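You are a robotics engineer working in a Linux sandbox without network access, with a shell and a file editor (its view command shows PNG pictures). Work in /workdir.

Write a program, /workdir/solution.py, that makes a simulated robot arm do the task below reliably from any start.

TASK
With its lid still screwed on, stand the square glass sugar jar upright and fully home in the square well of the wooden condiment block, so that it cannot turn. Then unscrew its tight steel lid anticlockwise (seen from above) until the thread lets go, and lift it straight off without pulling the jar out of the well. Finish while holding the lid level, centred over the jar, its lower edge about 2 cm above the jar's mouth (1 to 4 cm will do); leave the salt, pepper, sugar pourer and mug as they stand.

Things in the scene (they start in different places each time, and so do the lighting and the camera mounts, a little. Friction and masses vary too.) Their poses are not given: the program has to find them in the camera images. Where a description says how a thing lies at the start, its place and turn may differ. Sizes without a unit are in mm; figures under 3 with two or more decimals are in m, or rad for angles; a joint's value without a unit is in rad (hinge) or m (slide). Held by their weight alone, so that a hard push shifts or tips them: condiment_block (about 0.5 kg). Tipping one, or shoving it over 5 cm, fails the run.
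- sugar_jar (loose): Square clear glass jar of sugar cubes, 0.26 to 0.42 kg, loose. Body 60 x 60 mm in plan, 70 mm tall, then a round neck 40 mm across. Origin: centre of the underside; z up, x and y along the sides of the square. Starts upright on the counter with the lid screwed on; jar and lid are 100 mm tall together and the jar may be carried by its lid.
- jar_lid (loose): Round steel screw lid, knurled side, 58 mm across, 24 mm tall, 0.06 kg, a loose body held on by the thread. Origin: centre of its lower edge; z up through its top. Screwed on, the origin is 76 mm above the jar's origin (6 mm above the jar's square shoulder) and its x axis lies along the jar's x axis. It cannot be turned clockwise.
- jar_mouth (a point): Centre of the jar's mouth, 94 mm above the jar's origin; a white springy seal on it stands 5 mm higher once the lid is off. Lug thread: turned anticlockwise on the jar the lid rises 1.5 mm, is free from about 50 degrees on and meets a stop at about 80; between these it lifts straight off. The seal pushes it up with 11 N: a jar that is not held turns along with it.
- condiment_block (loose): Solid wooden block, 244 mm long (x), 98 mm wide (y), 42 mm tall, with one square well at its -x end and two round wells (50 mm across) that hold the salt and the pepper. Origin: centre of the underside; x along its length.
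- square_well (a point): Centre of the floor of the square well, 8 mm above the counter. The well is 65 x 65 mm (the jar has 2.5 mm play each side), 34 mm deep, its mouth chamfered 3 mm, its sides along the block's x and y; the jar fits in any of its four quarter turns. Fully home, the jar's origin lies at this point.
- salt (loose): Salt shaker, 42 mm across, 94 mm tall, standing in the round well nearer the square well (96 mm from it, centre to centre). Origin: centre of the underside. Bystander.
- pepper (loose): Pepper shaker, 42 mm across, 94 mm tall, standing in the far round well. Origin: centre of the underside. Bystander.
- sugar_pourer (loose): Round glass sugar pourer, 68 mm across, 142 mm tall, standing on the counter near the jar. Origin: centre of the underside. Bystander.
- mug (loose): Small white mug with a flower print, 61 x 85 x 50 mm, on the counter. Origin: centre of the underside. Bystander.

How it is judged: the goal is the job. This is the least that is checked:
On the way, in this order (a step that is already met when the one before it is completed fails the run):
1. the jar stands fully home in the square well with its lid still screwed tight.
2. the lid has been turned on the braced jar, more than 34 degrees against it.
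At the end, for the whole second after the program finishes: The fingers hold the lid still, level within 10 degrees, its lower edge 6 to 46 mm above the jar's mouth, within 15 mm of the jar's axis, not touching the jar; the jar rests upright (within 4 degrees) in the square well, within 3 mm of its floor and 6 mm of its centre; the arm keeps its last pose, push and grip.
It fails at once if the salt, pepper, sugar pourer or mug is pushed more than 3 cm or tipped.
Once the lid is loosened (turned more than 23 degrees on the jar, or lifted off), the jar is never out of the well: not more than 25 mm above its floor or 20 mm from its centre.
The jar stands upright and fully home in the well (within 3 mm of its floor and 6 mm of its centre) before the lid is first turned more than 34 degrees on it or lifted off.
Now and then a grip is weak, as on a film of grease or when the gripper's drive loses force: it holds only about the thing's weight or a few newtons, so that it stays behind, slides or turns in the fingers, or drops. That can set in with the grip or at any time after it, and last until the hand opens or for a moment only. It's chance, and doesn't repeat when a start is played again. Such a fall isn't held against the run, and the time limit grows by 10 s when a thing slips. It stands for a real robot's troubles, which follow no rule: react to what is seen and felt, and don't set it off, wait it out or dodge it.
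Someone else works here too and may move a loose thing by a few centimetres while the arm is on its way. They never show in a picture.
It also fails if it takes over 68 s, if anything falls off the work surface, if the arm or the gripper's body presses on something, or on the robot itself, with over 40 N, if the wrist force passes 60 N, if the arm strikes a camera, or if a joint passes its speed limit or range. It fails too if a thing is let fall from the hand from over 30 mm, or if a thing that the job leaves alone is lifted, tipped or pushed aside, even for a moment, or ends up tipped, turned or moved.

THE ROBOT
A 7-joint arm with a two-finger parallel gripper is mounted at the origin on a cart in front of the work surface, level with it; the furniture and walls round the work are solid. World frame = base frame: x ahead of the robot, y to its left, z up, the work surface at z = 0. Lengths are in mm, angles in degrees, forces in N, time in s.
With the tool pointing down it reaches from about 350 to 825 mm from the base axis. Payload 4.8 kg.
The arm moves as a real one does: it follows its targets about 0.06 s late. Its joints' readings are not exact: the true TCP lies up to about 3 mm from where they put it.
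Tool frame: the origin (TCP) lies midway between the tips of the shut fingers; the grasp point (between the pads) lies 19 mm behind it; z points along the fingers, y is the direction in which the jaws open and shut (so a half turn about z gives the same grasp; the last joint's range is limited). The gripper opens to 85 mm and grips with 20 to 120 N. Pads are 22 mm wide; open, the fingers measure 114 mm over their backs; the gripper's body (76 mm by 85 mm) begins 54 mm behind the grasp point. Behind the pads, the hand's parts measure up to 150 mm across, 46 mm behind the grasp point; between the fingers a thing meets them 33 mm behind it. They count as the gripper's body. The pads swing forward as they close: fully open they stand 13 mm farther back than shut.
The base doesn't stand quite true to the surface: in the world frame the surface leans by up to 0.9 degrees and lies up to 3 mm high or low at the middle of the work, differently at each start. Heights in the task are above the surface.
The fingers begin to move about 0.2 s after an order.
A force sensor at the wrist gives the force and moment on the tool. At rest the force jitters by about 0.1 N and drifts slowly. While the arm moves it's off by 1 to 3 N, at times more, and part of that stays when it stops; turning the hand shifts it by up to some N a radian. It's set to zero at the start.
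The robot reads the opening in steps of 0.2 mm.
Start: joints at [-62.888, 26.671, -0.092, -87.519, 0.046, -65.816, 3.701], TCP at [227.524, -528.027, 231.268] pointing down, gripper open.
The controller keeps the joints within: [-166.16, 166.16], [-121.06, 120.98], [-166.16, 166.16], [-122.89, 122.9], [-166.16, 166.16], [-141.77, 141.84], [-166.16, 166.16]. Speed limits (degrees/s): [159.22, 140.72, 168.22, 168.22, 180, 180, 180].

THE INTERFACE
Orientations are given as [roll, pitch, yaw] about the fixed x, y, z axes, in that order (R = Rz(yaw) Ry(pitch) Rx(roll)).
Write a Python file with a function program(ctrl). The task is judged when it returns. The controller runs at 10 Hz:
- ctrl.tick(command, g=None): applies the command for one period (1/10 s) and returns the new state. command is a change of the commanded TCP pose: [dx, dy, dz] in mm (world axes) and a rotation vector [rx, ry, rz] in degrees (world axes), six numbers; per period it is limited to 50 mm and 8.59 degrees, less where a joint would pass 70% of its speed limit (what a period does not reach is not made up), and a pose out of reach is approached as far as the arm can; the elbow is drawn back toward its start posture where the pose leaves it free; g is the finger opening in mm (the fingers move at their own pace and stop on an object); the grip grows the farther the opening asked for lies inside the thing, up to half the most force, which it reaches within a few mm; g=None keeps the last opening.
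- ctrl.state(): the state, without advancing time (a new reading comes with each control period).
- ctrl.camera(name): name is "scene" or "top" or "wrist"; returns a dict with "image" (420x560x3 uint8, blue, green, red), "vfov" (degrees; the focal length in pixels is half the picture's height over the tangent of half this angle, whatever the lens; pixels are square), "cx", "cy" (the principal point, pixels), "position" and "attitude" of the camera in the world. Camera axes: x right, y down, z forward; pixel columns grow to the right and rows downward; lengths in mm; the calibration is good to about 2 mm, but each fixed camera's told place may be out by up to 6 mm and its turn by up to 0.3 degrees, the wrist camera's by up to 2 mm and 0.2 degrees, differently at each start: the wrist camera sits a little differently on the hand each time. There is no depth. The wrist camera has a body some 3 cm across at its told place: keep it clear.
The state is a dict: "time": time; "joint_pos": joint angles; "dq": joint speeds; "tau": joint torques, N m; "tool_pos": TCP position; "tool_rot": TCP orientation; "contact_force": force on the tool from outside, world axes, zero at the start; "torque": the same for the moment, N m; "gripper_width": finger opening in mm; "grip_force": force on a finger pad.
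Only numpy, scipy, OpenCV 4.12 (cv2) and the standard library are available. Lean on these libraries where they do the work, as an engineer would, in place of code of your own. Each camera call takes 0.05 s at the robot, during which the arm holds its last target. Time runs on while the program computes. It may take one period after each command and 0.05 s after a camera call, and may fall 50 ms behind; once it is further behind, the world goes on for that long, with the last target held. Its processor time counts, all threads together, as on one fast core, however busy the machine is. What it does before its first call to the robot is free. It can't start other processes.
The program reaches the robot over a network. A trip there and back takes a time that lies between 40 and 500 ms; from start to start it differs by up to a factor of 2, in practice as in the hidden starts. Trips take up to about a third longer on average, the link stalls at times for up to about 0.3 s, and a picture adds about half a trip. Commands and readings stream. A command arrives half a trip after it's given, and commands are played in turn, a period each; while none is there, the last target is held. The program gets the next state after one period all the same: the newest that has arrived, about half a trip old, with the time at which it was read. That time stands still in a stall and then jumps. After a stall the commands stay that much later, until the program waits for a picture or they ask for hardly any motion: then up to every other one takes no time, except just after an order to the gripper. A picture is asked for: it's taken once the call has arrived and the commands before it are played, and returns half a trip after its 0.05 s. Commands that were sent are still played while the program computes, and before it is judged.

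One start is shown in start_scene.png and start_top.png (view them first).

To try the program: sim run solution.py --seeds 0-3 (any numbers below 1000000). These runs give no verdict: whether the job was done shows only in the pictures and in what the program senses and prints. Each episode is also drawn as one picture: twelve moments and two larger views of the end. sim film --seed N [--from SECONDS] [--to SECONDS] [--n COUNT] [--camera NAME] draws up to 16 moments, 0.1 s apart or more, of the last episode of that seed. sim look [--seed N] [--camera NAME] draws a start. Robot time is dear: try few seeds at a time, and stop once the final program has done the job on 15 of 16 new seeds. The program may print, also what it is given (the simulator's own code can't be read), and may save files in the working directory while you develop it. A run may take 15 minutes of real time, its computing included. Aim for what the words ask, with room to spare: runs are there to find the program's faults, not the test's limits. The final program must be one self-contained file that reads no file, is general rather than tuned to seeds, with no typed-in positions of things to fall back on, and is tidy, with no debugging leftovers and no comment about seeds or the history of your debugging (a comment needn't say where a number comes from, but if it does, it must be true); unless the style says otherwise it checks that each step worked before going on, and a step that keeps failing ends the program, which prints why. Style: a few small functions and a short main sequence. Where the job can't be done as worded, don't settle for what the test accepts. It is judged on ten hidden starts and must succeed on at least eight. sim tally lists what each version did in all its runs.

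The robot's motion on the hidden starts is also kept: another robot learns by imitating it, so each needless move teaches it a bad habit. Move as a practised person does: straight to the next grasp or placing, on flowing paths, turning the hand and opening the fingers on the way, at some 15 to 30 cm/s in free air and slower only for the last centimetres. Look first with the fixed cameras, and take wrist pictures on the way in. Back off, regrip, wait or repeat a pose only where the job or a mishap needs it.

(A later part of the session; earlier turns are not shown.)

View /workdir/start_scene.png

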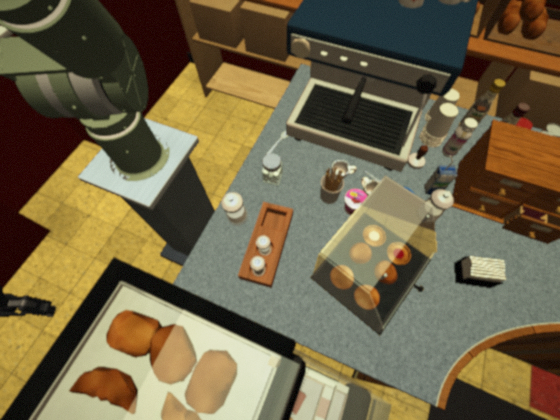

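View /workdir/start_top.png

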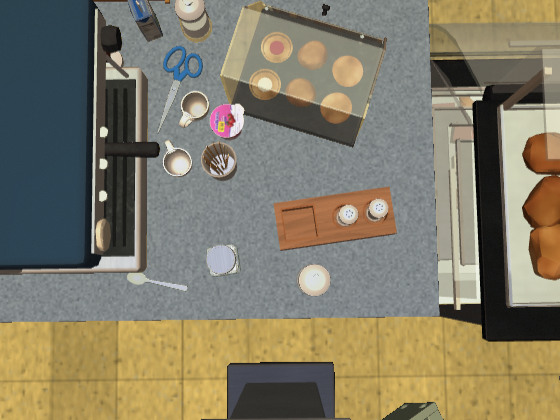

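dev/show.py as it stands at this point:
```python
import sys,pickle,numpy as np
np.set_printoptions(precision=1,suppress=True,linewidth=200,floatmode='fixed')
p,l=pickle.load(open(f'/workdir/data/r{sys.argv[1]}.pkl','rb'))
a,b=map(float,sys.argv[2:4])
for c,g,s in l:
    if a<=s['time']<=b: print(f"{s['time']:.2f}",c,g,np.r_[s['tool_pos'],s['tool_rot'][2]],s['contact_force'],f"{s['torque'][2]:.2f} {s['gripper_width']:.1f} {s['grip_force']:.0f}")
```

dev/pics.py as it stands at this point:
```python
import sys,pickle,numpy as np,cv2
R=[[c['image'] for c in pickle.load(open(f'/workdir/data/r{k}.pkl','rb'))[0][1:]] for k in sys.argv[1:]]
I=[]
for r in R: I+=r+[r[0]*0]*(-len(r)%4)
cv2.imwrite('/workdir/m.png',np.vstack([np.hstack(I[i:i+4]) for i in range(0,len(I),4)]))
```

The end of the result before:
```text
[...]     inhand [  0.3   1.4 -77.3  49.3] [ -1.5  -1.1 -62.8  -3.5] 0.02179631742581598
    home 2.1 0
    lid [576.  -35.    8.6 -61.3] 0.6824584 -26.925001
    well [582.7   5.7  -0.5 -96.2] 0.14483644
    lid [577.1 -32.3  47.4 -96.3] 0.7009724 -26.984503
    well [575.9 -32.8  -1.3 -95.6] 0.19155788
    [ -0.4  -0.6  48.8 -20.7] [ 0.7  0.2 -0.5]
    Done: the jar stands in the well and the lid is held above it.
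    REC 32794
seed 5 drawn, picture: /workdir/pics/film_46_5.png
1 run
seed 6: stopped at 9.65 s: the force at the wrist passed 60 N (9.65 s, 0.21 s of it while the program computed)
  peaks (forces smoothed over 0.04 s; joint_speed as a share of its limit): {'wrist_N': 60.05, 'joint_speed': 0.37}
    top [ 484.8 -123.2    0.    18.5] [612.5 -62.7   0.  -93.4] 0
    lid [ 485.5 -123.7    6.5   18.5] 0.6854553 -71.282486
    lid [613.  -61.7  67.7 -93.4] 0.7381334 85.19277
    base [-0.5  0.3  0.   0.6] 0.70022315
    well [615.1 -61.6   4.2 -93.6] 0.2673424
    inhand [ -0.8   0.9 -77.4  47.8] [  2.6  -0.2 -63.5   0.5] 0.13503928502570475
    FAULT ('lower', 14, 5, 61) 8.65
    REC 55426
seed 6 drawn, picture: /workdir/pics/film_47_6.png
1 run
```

```bash
cd /workdir; python3 dev/show.py 55426 8 20; echo; python3 dev/show.py 24901 5.5 12; echo; python3 dev/show.py 70630 13 19; echo; python3 dev/show.py 32794 8 12.3; python3 dev/pics.py 24901 70630 23874
```

View /workdir/m.png

```text
8.06 [ 615.9  -62.5  127.3 -141.5] 40 [ 618.7  -63.2  132.7 -141.5] [ 2.8 -5.3 -4.1] -0.09 55.9 64
8.16 [ 615.9  -62.5  126.6 -141.5] 40 [ 620.0  -63.1  132.2 -141.5] [ 2.9 -5.2 -3.3] -0.09 55.9 64
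8.26 [ 615.9  -62.5  126.1 -141.5] 40 [ 618.7  -63.0  130.1 -141.4] [ 3.3 -5.0 -4.6] -0.10 55.9 64
8.35 [ 615.9  -62.5  124.8 -141.5] 40 [ 617.1  -62.9  128.2 -141.4] [ 2.5 -5.2 -3.7] -0.10 55.9 64
8.45 [ 615.9  -62.5  123.6 -141.5] 40 [ 616.5  -63.0  127.0 -141.4] [ 2.6 -4.9 -3.7] -0.08 55.9 64
8.55 [ 615.9  -62.5  122.3 -141.5] 40 [ 616.7  -62.9  126.2 -141.4] [ 2.7 -5.1 -3.5] -0.10 55.9 64
8.65 [ 615.9  -62.5  121.0 -141.5] 40 [ 616.5  -62.9  124.8 -141.4] [ 2.9 -4.8 -3.5] -0.09 55.9 64
8.75 [ 615.9  -62.5  119.5 -141.5] 61 [ 616.2  -62.9  123.2 -141.4] [ 2.6 -5.0 -3.4] -0.10 55.9 64
8.85 [ 615.9  -62.5  117.4 -141.5] 61 [ 616.1  -62.9  121.6 -141.4] [ 2.5 -5.2 -3.5] -0.08 55.9 64
8.96 [ 615.9  -62.5  114.8 -141.5] 61 [ 616.2  -62.9  120.1 -141.5] [ 2.6 -5.0 -3.8] -0.10 55.9 64
9.05 [ 615.9  -62.5  111.2 -141.5] 61 [ 616.3  -62.9  118.5 -141.5] [ 3.0 -5.2  0.5] -0.10 60.1 0
9.16 [ 615.9  -62.5  107.0 -141.5] 61 [ 616.6  -63.0  116.0 -141.5] [ 2.7 -5.3  0.5] -0.10 61.0 0
9.25 [ 615.9  -62.5  102.6 -141.5] 40 [ 616.6  -63.0  112.9 -141.5] [ 2.6 -5.8  0.2] -0.11 61.0 0
9.36 [ 615.9  -62.5   99.0 -141.5] 40 [ 616.3  -63.0  108.0 -141.5] [ 3.4 -5.4 -0.3] -0.10 61.0 0
9.45 [ 615.9  -62.5   97.7 -141.5] 40 [ 616.0  -62.9  103.5 -141.5] [ 2.8 -5.1 -0.1] -0.10 61.0 0
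9.55 [ 615.9  -62.5   95.5 -141.5] 40 [ 615.6  -62.9   99.2 -141.5] [ 2.3 -4.8 10.7] -0.06 56.6 22

5.58 [ 448.9  -56.4   82.2 -136.4] 40 [ 446.3  -56.8   81.5 -136.3] [ 3.2  1.8 10.3] 0.04 55.3 62
5.68 [ 448.9  -56.4   85.5 -136.4] 40 [ 445.8  -56.8   81.6 -136.4] [ 3.3  1.8 10.1] 0.04 55.3 62
5.78 [ 448.9  -56.4   92.3 -136.4] 61 [ 445.4  -56.8   81.8 -136.4] [2.4 2.3 8.9] 0.04 55.3 62
5.88 [ 449.4  -56.3  103.1 -136.4] 61 [ 445.7  -56.7   82.4 -136.4] [ 1.5  1.6 -3.5] 0.04 55.3 64
5.98 [ 452.2  -55.9  117.0 -136.5] 61 [ 444.2  -56.6   85.4 -136.4] [-0.1  1.7 -4.2] 0.05 55.3 64
6.08 [ 460.1  -54.9  130.0 -136.8] 61 [ 445.3  -56.7   94.1 -136.4] [-0.4  1.7 -2.9] 0.05 55.9 44
6.18 [ 473.4  -53.7  138.8 -137.3] 61 [ 448.3  -56.5  108.6 -136.4] [-0.6  2.2  0.4] 0.04 61.0 0
6.28 [ 490.4  -52.9  142.4 -138.0] 40 [ 454.9  -55.6  125.5 -136.6] [-1.4  2.3  0.8] 0.05 61.0 0
6.38 [ 508.1  -52.9  143.3 -138.7] 40 [ 465.8  -54.6  139.1 -137.1] [ 0.3  1.7 -0.1] 0.06 61.0 0
6.48 [ 525.8  -53.9  143.2 -139.4] 40 [ 483.8  -54.4  150.1 -138.0] [1.1 1.6 0.8] 0.04 61.0 0
6.58 [ 543.2  -55.8  142.8 -140.1] 40 [ 502.2  -51.8  153.2 -138.6] [0.3 1.3 0.0] 0.04 60.4 0
6.68 [ 558.9  -58.5  142.3 -140.8] 40 [ 518.2  -50.1  150.9 -139.1] [-0.1  2.3  0.8] 0.03 46.6 0
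6.78 [ 558.9  -58.5  142.3 -140.8] 85 [ 533.9  -51.4  148.7 -139.7] [0.5 2.6 0.4] 0.05 40.0 0
6.88 [ 558.9  -58.5  142.3 -140.8] 85 [ 551.0  -53.7  147.7 -140.4] [ 0.4  2.8 -0.0] 0.04 40.0 0
6.98 [ 558.9  -58.5  142.3 -140.8] 85 [ 563.6  -56.1  145.9 -140.8] [3.4 2.6 0.7] 0.05 40.0 0
7.08 [ 558.9  -58.5  142.3 -140.8] 85 [ 563.4  -57.2  144.2 -140.8] [1.0 2.2 0.3] 0.04 40.0 0
7.18 [ 558.9  -58.5  142.3 -140.8] 85 [ 562.4  -57.7  145.0 -140.8] [0.0 1.9 0.6] 0.04 53.1 0
7.28 [ 558.9  -58.5  142.3 -140.8] 85 [ 561.1  -58.0  145.2 -140.7] [0.1 2.1 0.3] 0.05 67.7 0
7.38 [ 558.9  -58.5  142.3 -140.8] 85 [ 560.4  -58.4  145.0 -140.8] [0.4 1.9 0.6] 0.03 81.2 0
7.48 [ 558.9  -58.5  143.2 -140.8] 85 [ 560.2  -58.7  144.9 -140.8] [0.5 1.8 0.4] 0.05 85.0 0
7.58 [ 558.9  -58.5  146.2 -140.8] 85 [ 560.0  -58.9  144.8 -140.8] [0.4 1.8 0.4] 0.04 85.0 0
7.68 [ 558.9  -58.5  151.2 -140.8] 85 [ 559.6  -58.9  144.8 -140.8] [0.5 1.6 0.0] 0.03 85.0 0
7.78 [ 558.9  -58.5  156.0 -140.8] 85 [ 558.1  -58.8  144.8 -140.8] [0.9 2.0 0.3] 0.04 85.0 0
7.88 [ 558.9  -58.5  158.6 -140.8] 85 [ 555.1  -58.7  145.3 -140.8] [ 1.0  2.0 -0.3] 0.05 85.0 0
7.98 [ 558.9  -58.5  159.3 -140.8] 85 [ 552.8  -58.6  148.7 -140.8] [-0.2  1.9 -0.3] 0.04 85.0 0
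8.60 [ 559.0  -58.5  159.7 -140.6] 85 [ 559.3  -58.8  161.6 -140.8] [ 0.4  2.0 -0.1] 0.04 85.0 0
8.70 [ 559.0  -58.5  161.3 -139.9] 85 [ 559.3  -58.8  161.4 -140.8] [0.4 2.0 0.0] 0.04 85.0 0
8.80 [ 559.0  -58.5  164.5 -138.4] 85 [ 559.1  -58.8  160.9 -140.8] [0.4 2.1 0.0] 0.04 85.0 0
8.90 [ 559.1  -58.5  169.7 -136.0] 85 [ 558.5  -59.0  161.1 -140.2] [-0.1  1.9  0.2] 0.03 85.0 0
9.00 [ 559.2  -58.5  176.7 -132.7] 85 [ 558.2  -59.5  161.6 -139.0] [0.7 1.8 0.2] 0.04 85.0 0
9.10 [ 559.4  -58.5  185.7 -128.6] 85 [ 557.5  -58.8  163.1 -137.2] [0.9 1.7 0.0] 0.06 85.0 0
9.20 [ 559.5  -58.5  196.5 -123.6] 85 [ 557.2  -58.7  168.3 -134.4] [ 0.1  1.2 -0.4] 0.06 85.0 0
9.30 [ 559.7  -58.5  208.2 -118.3] 85 [ 557.5  -58.8  176.6 -130.7] [ 0.5  2.2 -1.1] 0.05 85.0 0
9.40 [ 559.9  -58.4  219.4 -113.1] 85 [ 557.9  -58.8  187.0 -126.2] [-0.4  1.8 -0.3] 0.04 85.0 0
9.50 [ 560.1  -58.4  229.0 -108.7] 85 [ 558.3  -58.7  198.8 -121.0] [0.5 2.7 1.0] 0.04 85.0 0
9.60 [ 560.2  -58.4  236.7 -105.1] 85 [ 558.9  -58.8  211.0 -115.8] [0.7 1.8 0.4] 0.04 85.0 0
9.70 [ 560.3  -58.4  242.5 -102.5] 85 [ 559.5  -58.8  222.4 -111.0] [ 0.8  0.6 -0.4] 0.04 85.0 0
9.80 [ 560.3  -58.4  246.3 -100.7] 85 [ 560.0  -58.9  231.7 -107.0] [ 0.4  1.7 -0.2] 0.03 85.0 0
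9.90 [560.4 -58.4 248.4 -99.8] 85 [ 560.2  -58.9  238.6 -103.9] [-0.2  0.6  0.3] 0.02 85.0 0
10.00 [560.4 -58.4 249.1 -99.4] 85 [ 560.3  -59.0  243.4 -101.7] [-0.2  1.2  0.8] 0.04 85.0 0
10.10 [560.4 -58.4 249.3 -99.4] 85 [ 560.3  -59.0  246.3 -100.3] [-0.1  1.1 -0.4] 0.04 85.0 0
10.98 [559.6 -58.4 249.3 -99.6] 85 [560.6 -59.3 250.3 -99.4] [-0.5  0.6  0.3] 0.02 85.0 0
11.07 [ 557.5  -58.4  249.3 -100.3] 85 [560.6 -59.2 250.3 -99.4] [-0.3  1.0  0.1] 0.02 85.0 0
11.18 [ 553.3  -58.3  249.3 -101.6] 85 [560.3 -58.9 250.3 -99.4] [-0.4  0.4 -0.2] 0.00 85.0 0
11.28 [ 547.7  -58.1  249.2 -103.4] 85 [559.4 -59.0 250.6 -99.9] [-0.6  1.0 -0.2] 0.02 85.0 0
11.38 [ 541.0  -58.0  249.2 -105.5] 85 [ 558.1  -59.1  252.2 -101.0] [-0.3  1.7  0.0] 0.03 85.0 0
11.48 [ 534.2  -57.8  249.1 -107.6] 85 [ 553.1  -58.8  252.2 -102.6] [-0.6  0.9  0.5] 0.03 85.0 0
11.58 [ 527.3  -57.6  249.0 -109.8] 85 [ 544.9  -58.6  251.1 -104.6] [-0.5  1.5  1.1] 0.04 85.0 0
11.68 [ 520.5  -57.5  248.8 -111.9] 85 [ 537.1  -58.3  251.3 -106.7] [-0.7  1.7  0.3] 0.04 85.0 0
11.78 [ 513.7  -57.3  248.5 -114.1] 85 [ 531.2  -58.2  251.8 -108.7] [-0.4  1.5  0.0] 0.03 85.0 0
11.88 [ 506.9  -57.1  248.0 -116.3] 85 [ 524.0  -58.0  251.9 -111.0] [-0.1  1.8 -0.4] 0.04 85.0 0
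11.98 [ 500.1  -57.0  247.3 -118.4] 85 [ 517.2  -57.8  251.5 -113.2] [ 0.3  1.0 -0.3] 0.04 85.0 0

13.08 [615.5 -14.0  89.5 -74.4] 59 [612.7 -11.2  85.6 -78.1] [ 2.2 -0.4  3.5] -0.07 59.0 2
13.19 [615.5 -14.0  89.5 -73.2] 59 [612.6 -11.2  85.7 -75.7] [ 1.6 -0.4  3.2] -0.06 59.0 2
13.28 [615.5 -14.0  89.5 -72.5] 59 [612.6 -11.2  85.6 -74.3] [1.8 0.1 3.2] -0.07 59.0 2
13.38 [615.5 -14.0  89.5 -72.2] 59 [612.7 -11.2  85.9 -73.1] [ 0.9 -0.2 -1.2] -0.06 59.0 1
13.48 [615.5 -14.0  89.5 -72.2] 59 [612.8 -12.3  86.7 -72.4] [ 0.6  1.2 -2.8] -0.03 59.0 2
13.88 [615.5 -14.0  89.5 -72.2] 85 [613.9 -16.3  89.3 -72.2] [ 0.4  0.6 -3.2] -0.01 59.0 2
13.98 [615.5 -14.0  89.5 -72.2] 85 [614.8 -15.4  89.7 -72.2] [ 0.2  0.4 -3.3] -0.01 59.0 2
14.09 [615.5 -14.0  89.5 -72.2] 85 [615.7 -13.8  90.6 -72.1] [ 0.0  0.8 -3.4] -0.01 59.0 2
14.18 [615.5 -14.0  89.5 -72.2] 85 [616.5 -14.2  91.8 -72.2] [0.6 0.5 0.1] -0.02 69.5 0
14.28 [615.5 -14.0  89.5 -72.2] 85 [617.0 -14.4  92.7 -72.2] [ 0.4  0.4 -0.3] -0.01 82.8 0
14.62 [615.5 -14.0  89.5 -72.5] 85 [616.5 -14.4  91.3 -72.2] [ 1.0  0.3 -0.6] -0.01 85.0 0
14.71 [615.5 -14.0  89.5 -73.3] 85 [616.1 -14.4  90.4 -72.2] [ 0.8  0.2 -0.3] -0.03 85.0 0
14.81 [615.5 -13.9  89.5 -75.0] 85 [615.7 -14.0  89.9 -72.5] [0.4 0.3 0.0] -0.01 85.0 0
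14.92 [615.4 -13.8  89.5 -77.3] 85 [616.1 -14.7  90.3 -73.8] [ 0.3  0.2 -0.0] -0.02 85.0 0
15.02 [615.4 -13.7  89.6 -80.0] 85 [616.5 -14.5  90.5 -75.7] [ 0.9  0.6 -0.1] -0.02 85.0 0
15.11 [615.3 -13.5  89.6 -82.7] 85 [616.5 -14.2  90.4 -77.9] [ 0.4  0.6 -0.3] -0.02 85.0 0
15.21 [615.3 -13.4  89.6 -85.5] 85 [616.6 -13.9  90.2 -80.6] [ 0.2  0.7 -0.3] -0.03 85.0 0
15.31 [615.2 -13.3  89.6 -88.2] 85 [616.8 -13.8  90.2 -83.3] [0.6 0.8 0.6] -0.02 85.0 0
15.42 [615.2 -13.2  89.6 -90.9] 85 [617.1 -13.6  90.2 -86.3] [1.0 1.7 0.5] -0.03 85.0 0
15.52 [615.1 -13.1  89.7 -93.0] 85 [617.3 -13.4  90.2 -89.0] [0.6 1.8 0.1] -0.02 85.0 0
15.61 [615.1 -13.0  89.7 -94.4] 85 [617.5 -13.4  90.2 -91.3] [ 0.6  1.0 -0.2] -0.03 85.0 0
15.72 [615.1 -13.0  89.7 -94.9] 40 [616.9 -13.3  90.2 -93.4] [ 1.3  1.8 -0.2] -0.03 85.0 0
15.81 [615.1 -13.0  89.7 -95.1] 40 [616.3 -13.2  90.1 -94.4] [1.2 1.5 0.0] -0.04 85.0 0
15.92 [615.1 -13.0  89.7 -95.1] 40 [615.9 -13.2  90.1 -94.9] [1.0 1.8 0.0] -0.03 85.0 0
16.02 [615.1 -13.0  89.7 -95.1] 40 [615.6 -13.2  90.2 -95.0] [1.1 1.9 0.1] -0.02 75.0 0
16.12 [615.1 -13.0  89.7 -95.1] 40 [615.4 -13.5  90.2 -95.1] [1.0 1.6 0.2] -0.02 61.0 0
16.21 [615.1 -13.0  89.7 -95.1] 40 [615.6 -13.7  90.5 -95.1] [-0.6  2.2  9.5] -0.02 55.7 61
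16.32 [615.1 -13.0  89.7 -94.9] 40 [615.7 -13.7  90.7 -95.1] [-0.4  1.7  6.7] -0.01 55.7 62
16.41 [615.1 -13.0  89.7 -94.4] 40 [615.6 -13.6  90.6 -95.2] [ 0.4  1.6 -2.5] -0.02 55.7 31
16.51 [615.1 -13.0  89.7 -93.3] 40 [615.6 -13.5  90.6 -94.9] [ 0.9  2.0 -0.1] -0.04 56.4 3
16.61 [615.1 -13.0  89.7 -91.7] 40 [615.6 -13.5  90.7 -94.3] [ 1.1  1.7 -0.3] -0.04 56.4 2
16.71 [615.1 -13.0  89.7 -89.3] 40 [615.7 -12.7  90.5 -93.1] [1.4 1.2 0.1] -0.04 56.4 2
16.82 [615.1 -13.0  89.7 -86.4] 40 [616.7 -10.2  90.0 -91.0] [-0.5  1.5  0.1] -0.07 56.6 3
16.91 [615.1 -13.0  89.7 -83.1] 40 [617.9  -9.8  89.6 -88.7] [0.1 1.2 1.2] -0.07 57.3 2
17.01 [615.1 -13.0  89.7 -79.9] 40 [617.9 -10.1  88.8 -85.7] [-0.8  1.2  0.2] -0.05 58.1 2
17.12 [615.1 -13.0  89.7 -77.1] 40 [617.6 -10.4  88.6 -82.2] [0.1 0.6 9.7] -0.05 55.9 61
17.21 [615.1 -13.0  89.7 -74.9] 40 [617.7 -10.5  89.2 -79.3] [0.4 1.2 4.6] -0.05 55.7 62
17.31 [615.1 -13.0  89.7 -73.4] 40 [617.5 -10.4  89.5 -76.7] [1.4 1.0 4.6] -0.04 55.7 63
17.41 [615.1 -13.0  89.7 -72.5] 40 [617.5 -10.5  89.6 -74.7] [0.6 0.6 9.0] -0.02 55.7 63
17.51 [615.1 -13.0  89.7 -72.1] 40 [617.6 -10.6  89.7 -73.3] [0.2 0.5 9.3] -0.04 55.7 63
17.61 [615.1 -13.0  89.7 -72.0] 40 [617.6 -10.6  89.7 -72.5] [0.5 0.5 9.4] -0.04 55.7 63
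18.01 [615.1 -13.0  89.7 -72.0] 85 [617.6 -10.6  89.7 -72.0] [0.5 0.1 9.3] -0.04 55.7 63
18.11 [615.1 -13.0  89.7 -72.0] 85 [617.6 -10.6  89.8 -71.9] [0.7 0.6 9.3] -0.04 55.7 63
18.22 [615.1 -13.0  89.7 -72.0] 85 [617.4 -11.9  89.9 -71.9] [0.3 1.6 4.9] -0.01 55.7 63
18.32 [615.1 -13.0  89.7 -72.0] 85 [617.0 -13.8  90.1 -71.9] [ 0.2  0.9 -0.4] -0.01 67.5 0
18.41 [615.1 -13.0  89.7 -72.0] 85 [616.4 -14.2  90.2 -72.0] [ 0.6  0.9 -0.1] -0.03 79.9 0
18.73 [615.1 -13.0  89.7 -72.2] 85 [616.0 -13.4  90.3 -72.0] [ 0.6  0.2 -0.1] -0.01 85.0 0
18.83 [615.2 -13.1  89.7 -73.1] 85 [615.1 -13.4  89.8 -72.0] [ 0.3  0.2 -0.1] -0.03 85.0 0
18.93 [615.3 -13.2  89.7 -74.7] 85 [614.4 -13.2  89.8 -72.3] [ 0.9  0.6 -0.5] -0.01 85.0 0

8.03 [ 574.6  -27.0  136.5 -142.0] 40 [ 567.7  -15.8  137.7 -142.1] [ 4.3 -0.4 -3.6] -0.01 56.2 64
8.14 [ 576.8  -30.4  136.4 -142.0] 40 [ 572.7  -24.2  137.1 -142.1] [ 4.9 -1.7 -3.5] 0.00 56.2 64
8.24 [ 577.6  -31.6  136.4 -142.0] 40 [ 576.2  -30.3  136.2 -142.2] [ 4.6 -1.5 -3.8] -0.00 56.2 64
8.34 [ 577.6  -31.7  136.4 -142.0] 40 [ 577.4  -33.0  135.6 -142.2] [ 4.3 -1.4 -3.4] 0.00 56.2 64
8.76 [ 577.5  -32.4  134.0 -144.3] 40 [ 577.2  -32.5  135.7 -142.0] [ 4.4 -1.3 -3.3] 0.01 56.2 64
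8.86 [ 577.5  -32.7  131.0 -145.4] 40 [ 577.2  -32.5  135.7 -142.9] [ 4.2 -1.4 -3.3] 0.00 56.2 64
8.96 [ 577.5  -32.8  128.3 -146.0] 40 [ 576.9  -33.9  135.8 -144.5] [ 3.8 -1.0 -2.7] -0.01 56.2 64
9.06 [ 577.5  -32.9  126.0 -146.2] 40 [ 578.6  -35.7  134.4 -145.5] [ 4.2 -1.7 -2.8] 0.02 56.2 64
9.16 [ 577.4  -32.9  125.9 -146.4] 40 [ 579.8  -35.3  131.3 -146.1] [ 4.2 -1.2 -2.6] 0.01 56.2 64
9.26 [ 577.4  -32.9  124.0 -146.5] 40 [ 580.3  -35.3  128.5 -146.4] [ 4.3 -1.6 -3.4] 0.01 56.2 64
9.36 [ 577.4  -32.9  122.4 -146.5] 40 [ 580.6  -35.3  127.5 -146.5] [ 4.7 -1.3 -2.5] 0.00 56.2 64
9.46 [ 577.4  -32.9  121.4 -146.5] 40 [ 579.9  -34.3  125.9 -146.6] [ 4.1 -1.4 -3.3] -0.00 56.2 64
9.56 [ 577.4  -33.0  120.1 -146.5] 40 [ 578.5  -32.0  123.7 -146.5] [ 4.3 -1.7 -3.2] 0.01 56.2 64
9.66 [ 577.4  -33.0  118.8 -146.5] 40 [ 578.1  -30.1  122.1 -146.4] [ 4.4 -1.7 -2.8] 0.01 56.2 64
9.76 [ 577.4  -33.0  117.5 -146.5] 40 [ 578.0  -29.6  120.5 -146.5] [ 3.8 -2.0 -0.8] 0.01 56.2 64
9.86 [ 577.4  -33.0  116.2 -146.5] 40 [ 578.0  -31.3  119.4 -146.5] [ 2.9 -3.1  8.4] 0.03 56.2 65
9.96 [ 577.4  -33.0  118.9 -146.5] 40 [ 578.2  -32.2  118.4 -146.6] [ 2.7 -4.3 10.7] 0.03 56.2 65
10.06 [ 577.4  -33.0  117.9 -146.5] 40 [ 578.1  -32.5  117.8 -146.6] [ 2.7 -5.5 15.2] 0.04 56.2 66
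10.15 [ 577.4  -33.0  119.3 -146.5] 40 [ 578.3  -32.7  117.7 -146.6] [ 1.3 -5.5 16.7] 0.05 56.2 66
10.26 [ 577.4  -33.0  119.2 -146.5] 40 [ 578.5  -32.8  117.6 -146.6] [ 1.2 -6.1 18.5] 0.07 56.2 66
10.36 [ 577.4  -33.1  119.1 -146.5] 40 [ 578.7  -32.9  117.5 -146.6] [ 1.3 -6.1 19.3] 0.06 56.2 66
10.46 [ 577.4  -33.1  119.0 -146.5] 40 [ 578.9  -33.1  117.5 -146.6] [-0.3 -6.5 22.1] 0.11 56.2 67
10.55 [ 577.4  -33.2  119.0 -146.5] 40 [ 579.0  -33.1  117.4 -146.6] [ 0.3 -6.4 21.8] 0.05 56.2 66
10.66 [ 577.4  -33.3  118.9 -146.5] 40 [ 579.0  -33.3  117.2 -146.6] [ 0.3 -7.8 26.7] 0.05 56.2 67
10.76 [ 577.4  -33.4  118.7 -146.5] 40 [ 578.6  -33.8  116.9 -146.6] [ 2.3 -8.8 31.1] 0.04 56.2 67
10.85 [ 577.4  -33.6  118.4 -146.5] 40 [ 578.6  -34.0  116.9 -146.6] [ 1.9 -8.3 30.6] 0.04 56.2 67
10.96 [ 577.4  -33.8  118.4 -146.5] 40 [ 578.5  -34.0  116.9 -146.6] [ 2.7 -8.2 29.8] 0.03 56.2 67
11.06 [ 577.4  -34.0  118.4 -146.5] 40 [ 578.5  -34.2  116.8 -146.6] [ 3.3 -8.5 30.4] 0.02 56.2 67
11.16 [ 577.4  -34.1  118.3 -146.5] 40 [ 578.4  -34.4  116.7 -146.6] [ 3.4 -8.0 29.9] 0.02 56.2 67
11.26 [ 577.4  -34.1  119.0 -146.4] 40 [ 578.4  -34.5  116.7 -146.6] [ 3.5 -7.9 29.7] 0.01 56.2 67
11.36 [ 577.4  -34.1  121.2 -145.8] 40 [ 578.3  -34.5  116.7 -146.6] [ 4.4 -7.5 27.6] 0.02 56.2 67
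11.46 [ 577.4  -33.9  125.5 -144.7] 40 [ 578.2  -34.2  117.1 -146.5] [ 5.2 -4.5 15.2] -0.03 56.2 66
11.56 [ 577.4  -33.4  130.5 -143.4] 40 [ 578.6  -32.9  118.5 -145.6] [ 3.4 -0.1  2.7] -0.04 56.2 65
11.66 [ 577.4  -32.7  134.3 -142.5] 40 [ 577.4  -32.5  122.3 -144.3] [ 3.7 -1.3 -3.1] -0.00 56.2 64
11.76 [ 577.4  -32.0  135.9 -142.1] 40 [ 577.1  -32.6  128.9 -143.1] [ 3.3 -2.0 -3.9] -0.01 56.2 64
11.86 [ 577.4  -31.7  136.2 -142.0] 40 [ 577.9  -32.3  135.2 -142.4] [ 3.8 -2.2 -2.7] -0.01 56.2 64
12.28 [ 577.3  -32.4  133.6 -143.8] 40 [ 578.2  -32.0  138.8 -142.0] [ 4.0 -1.5 -3.2] -0.01 56.2 64
```

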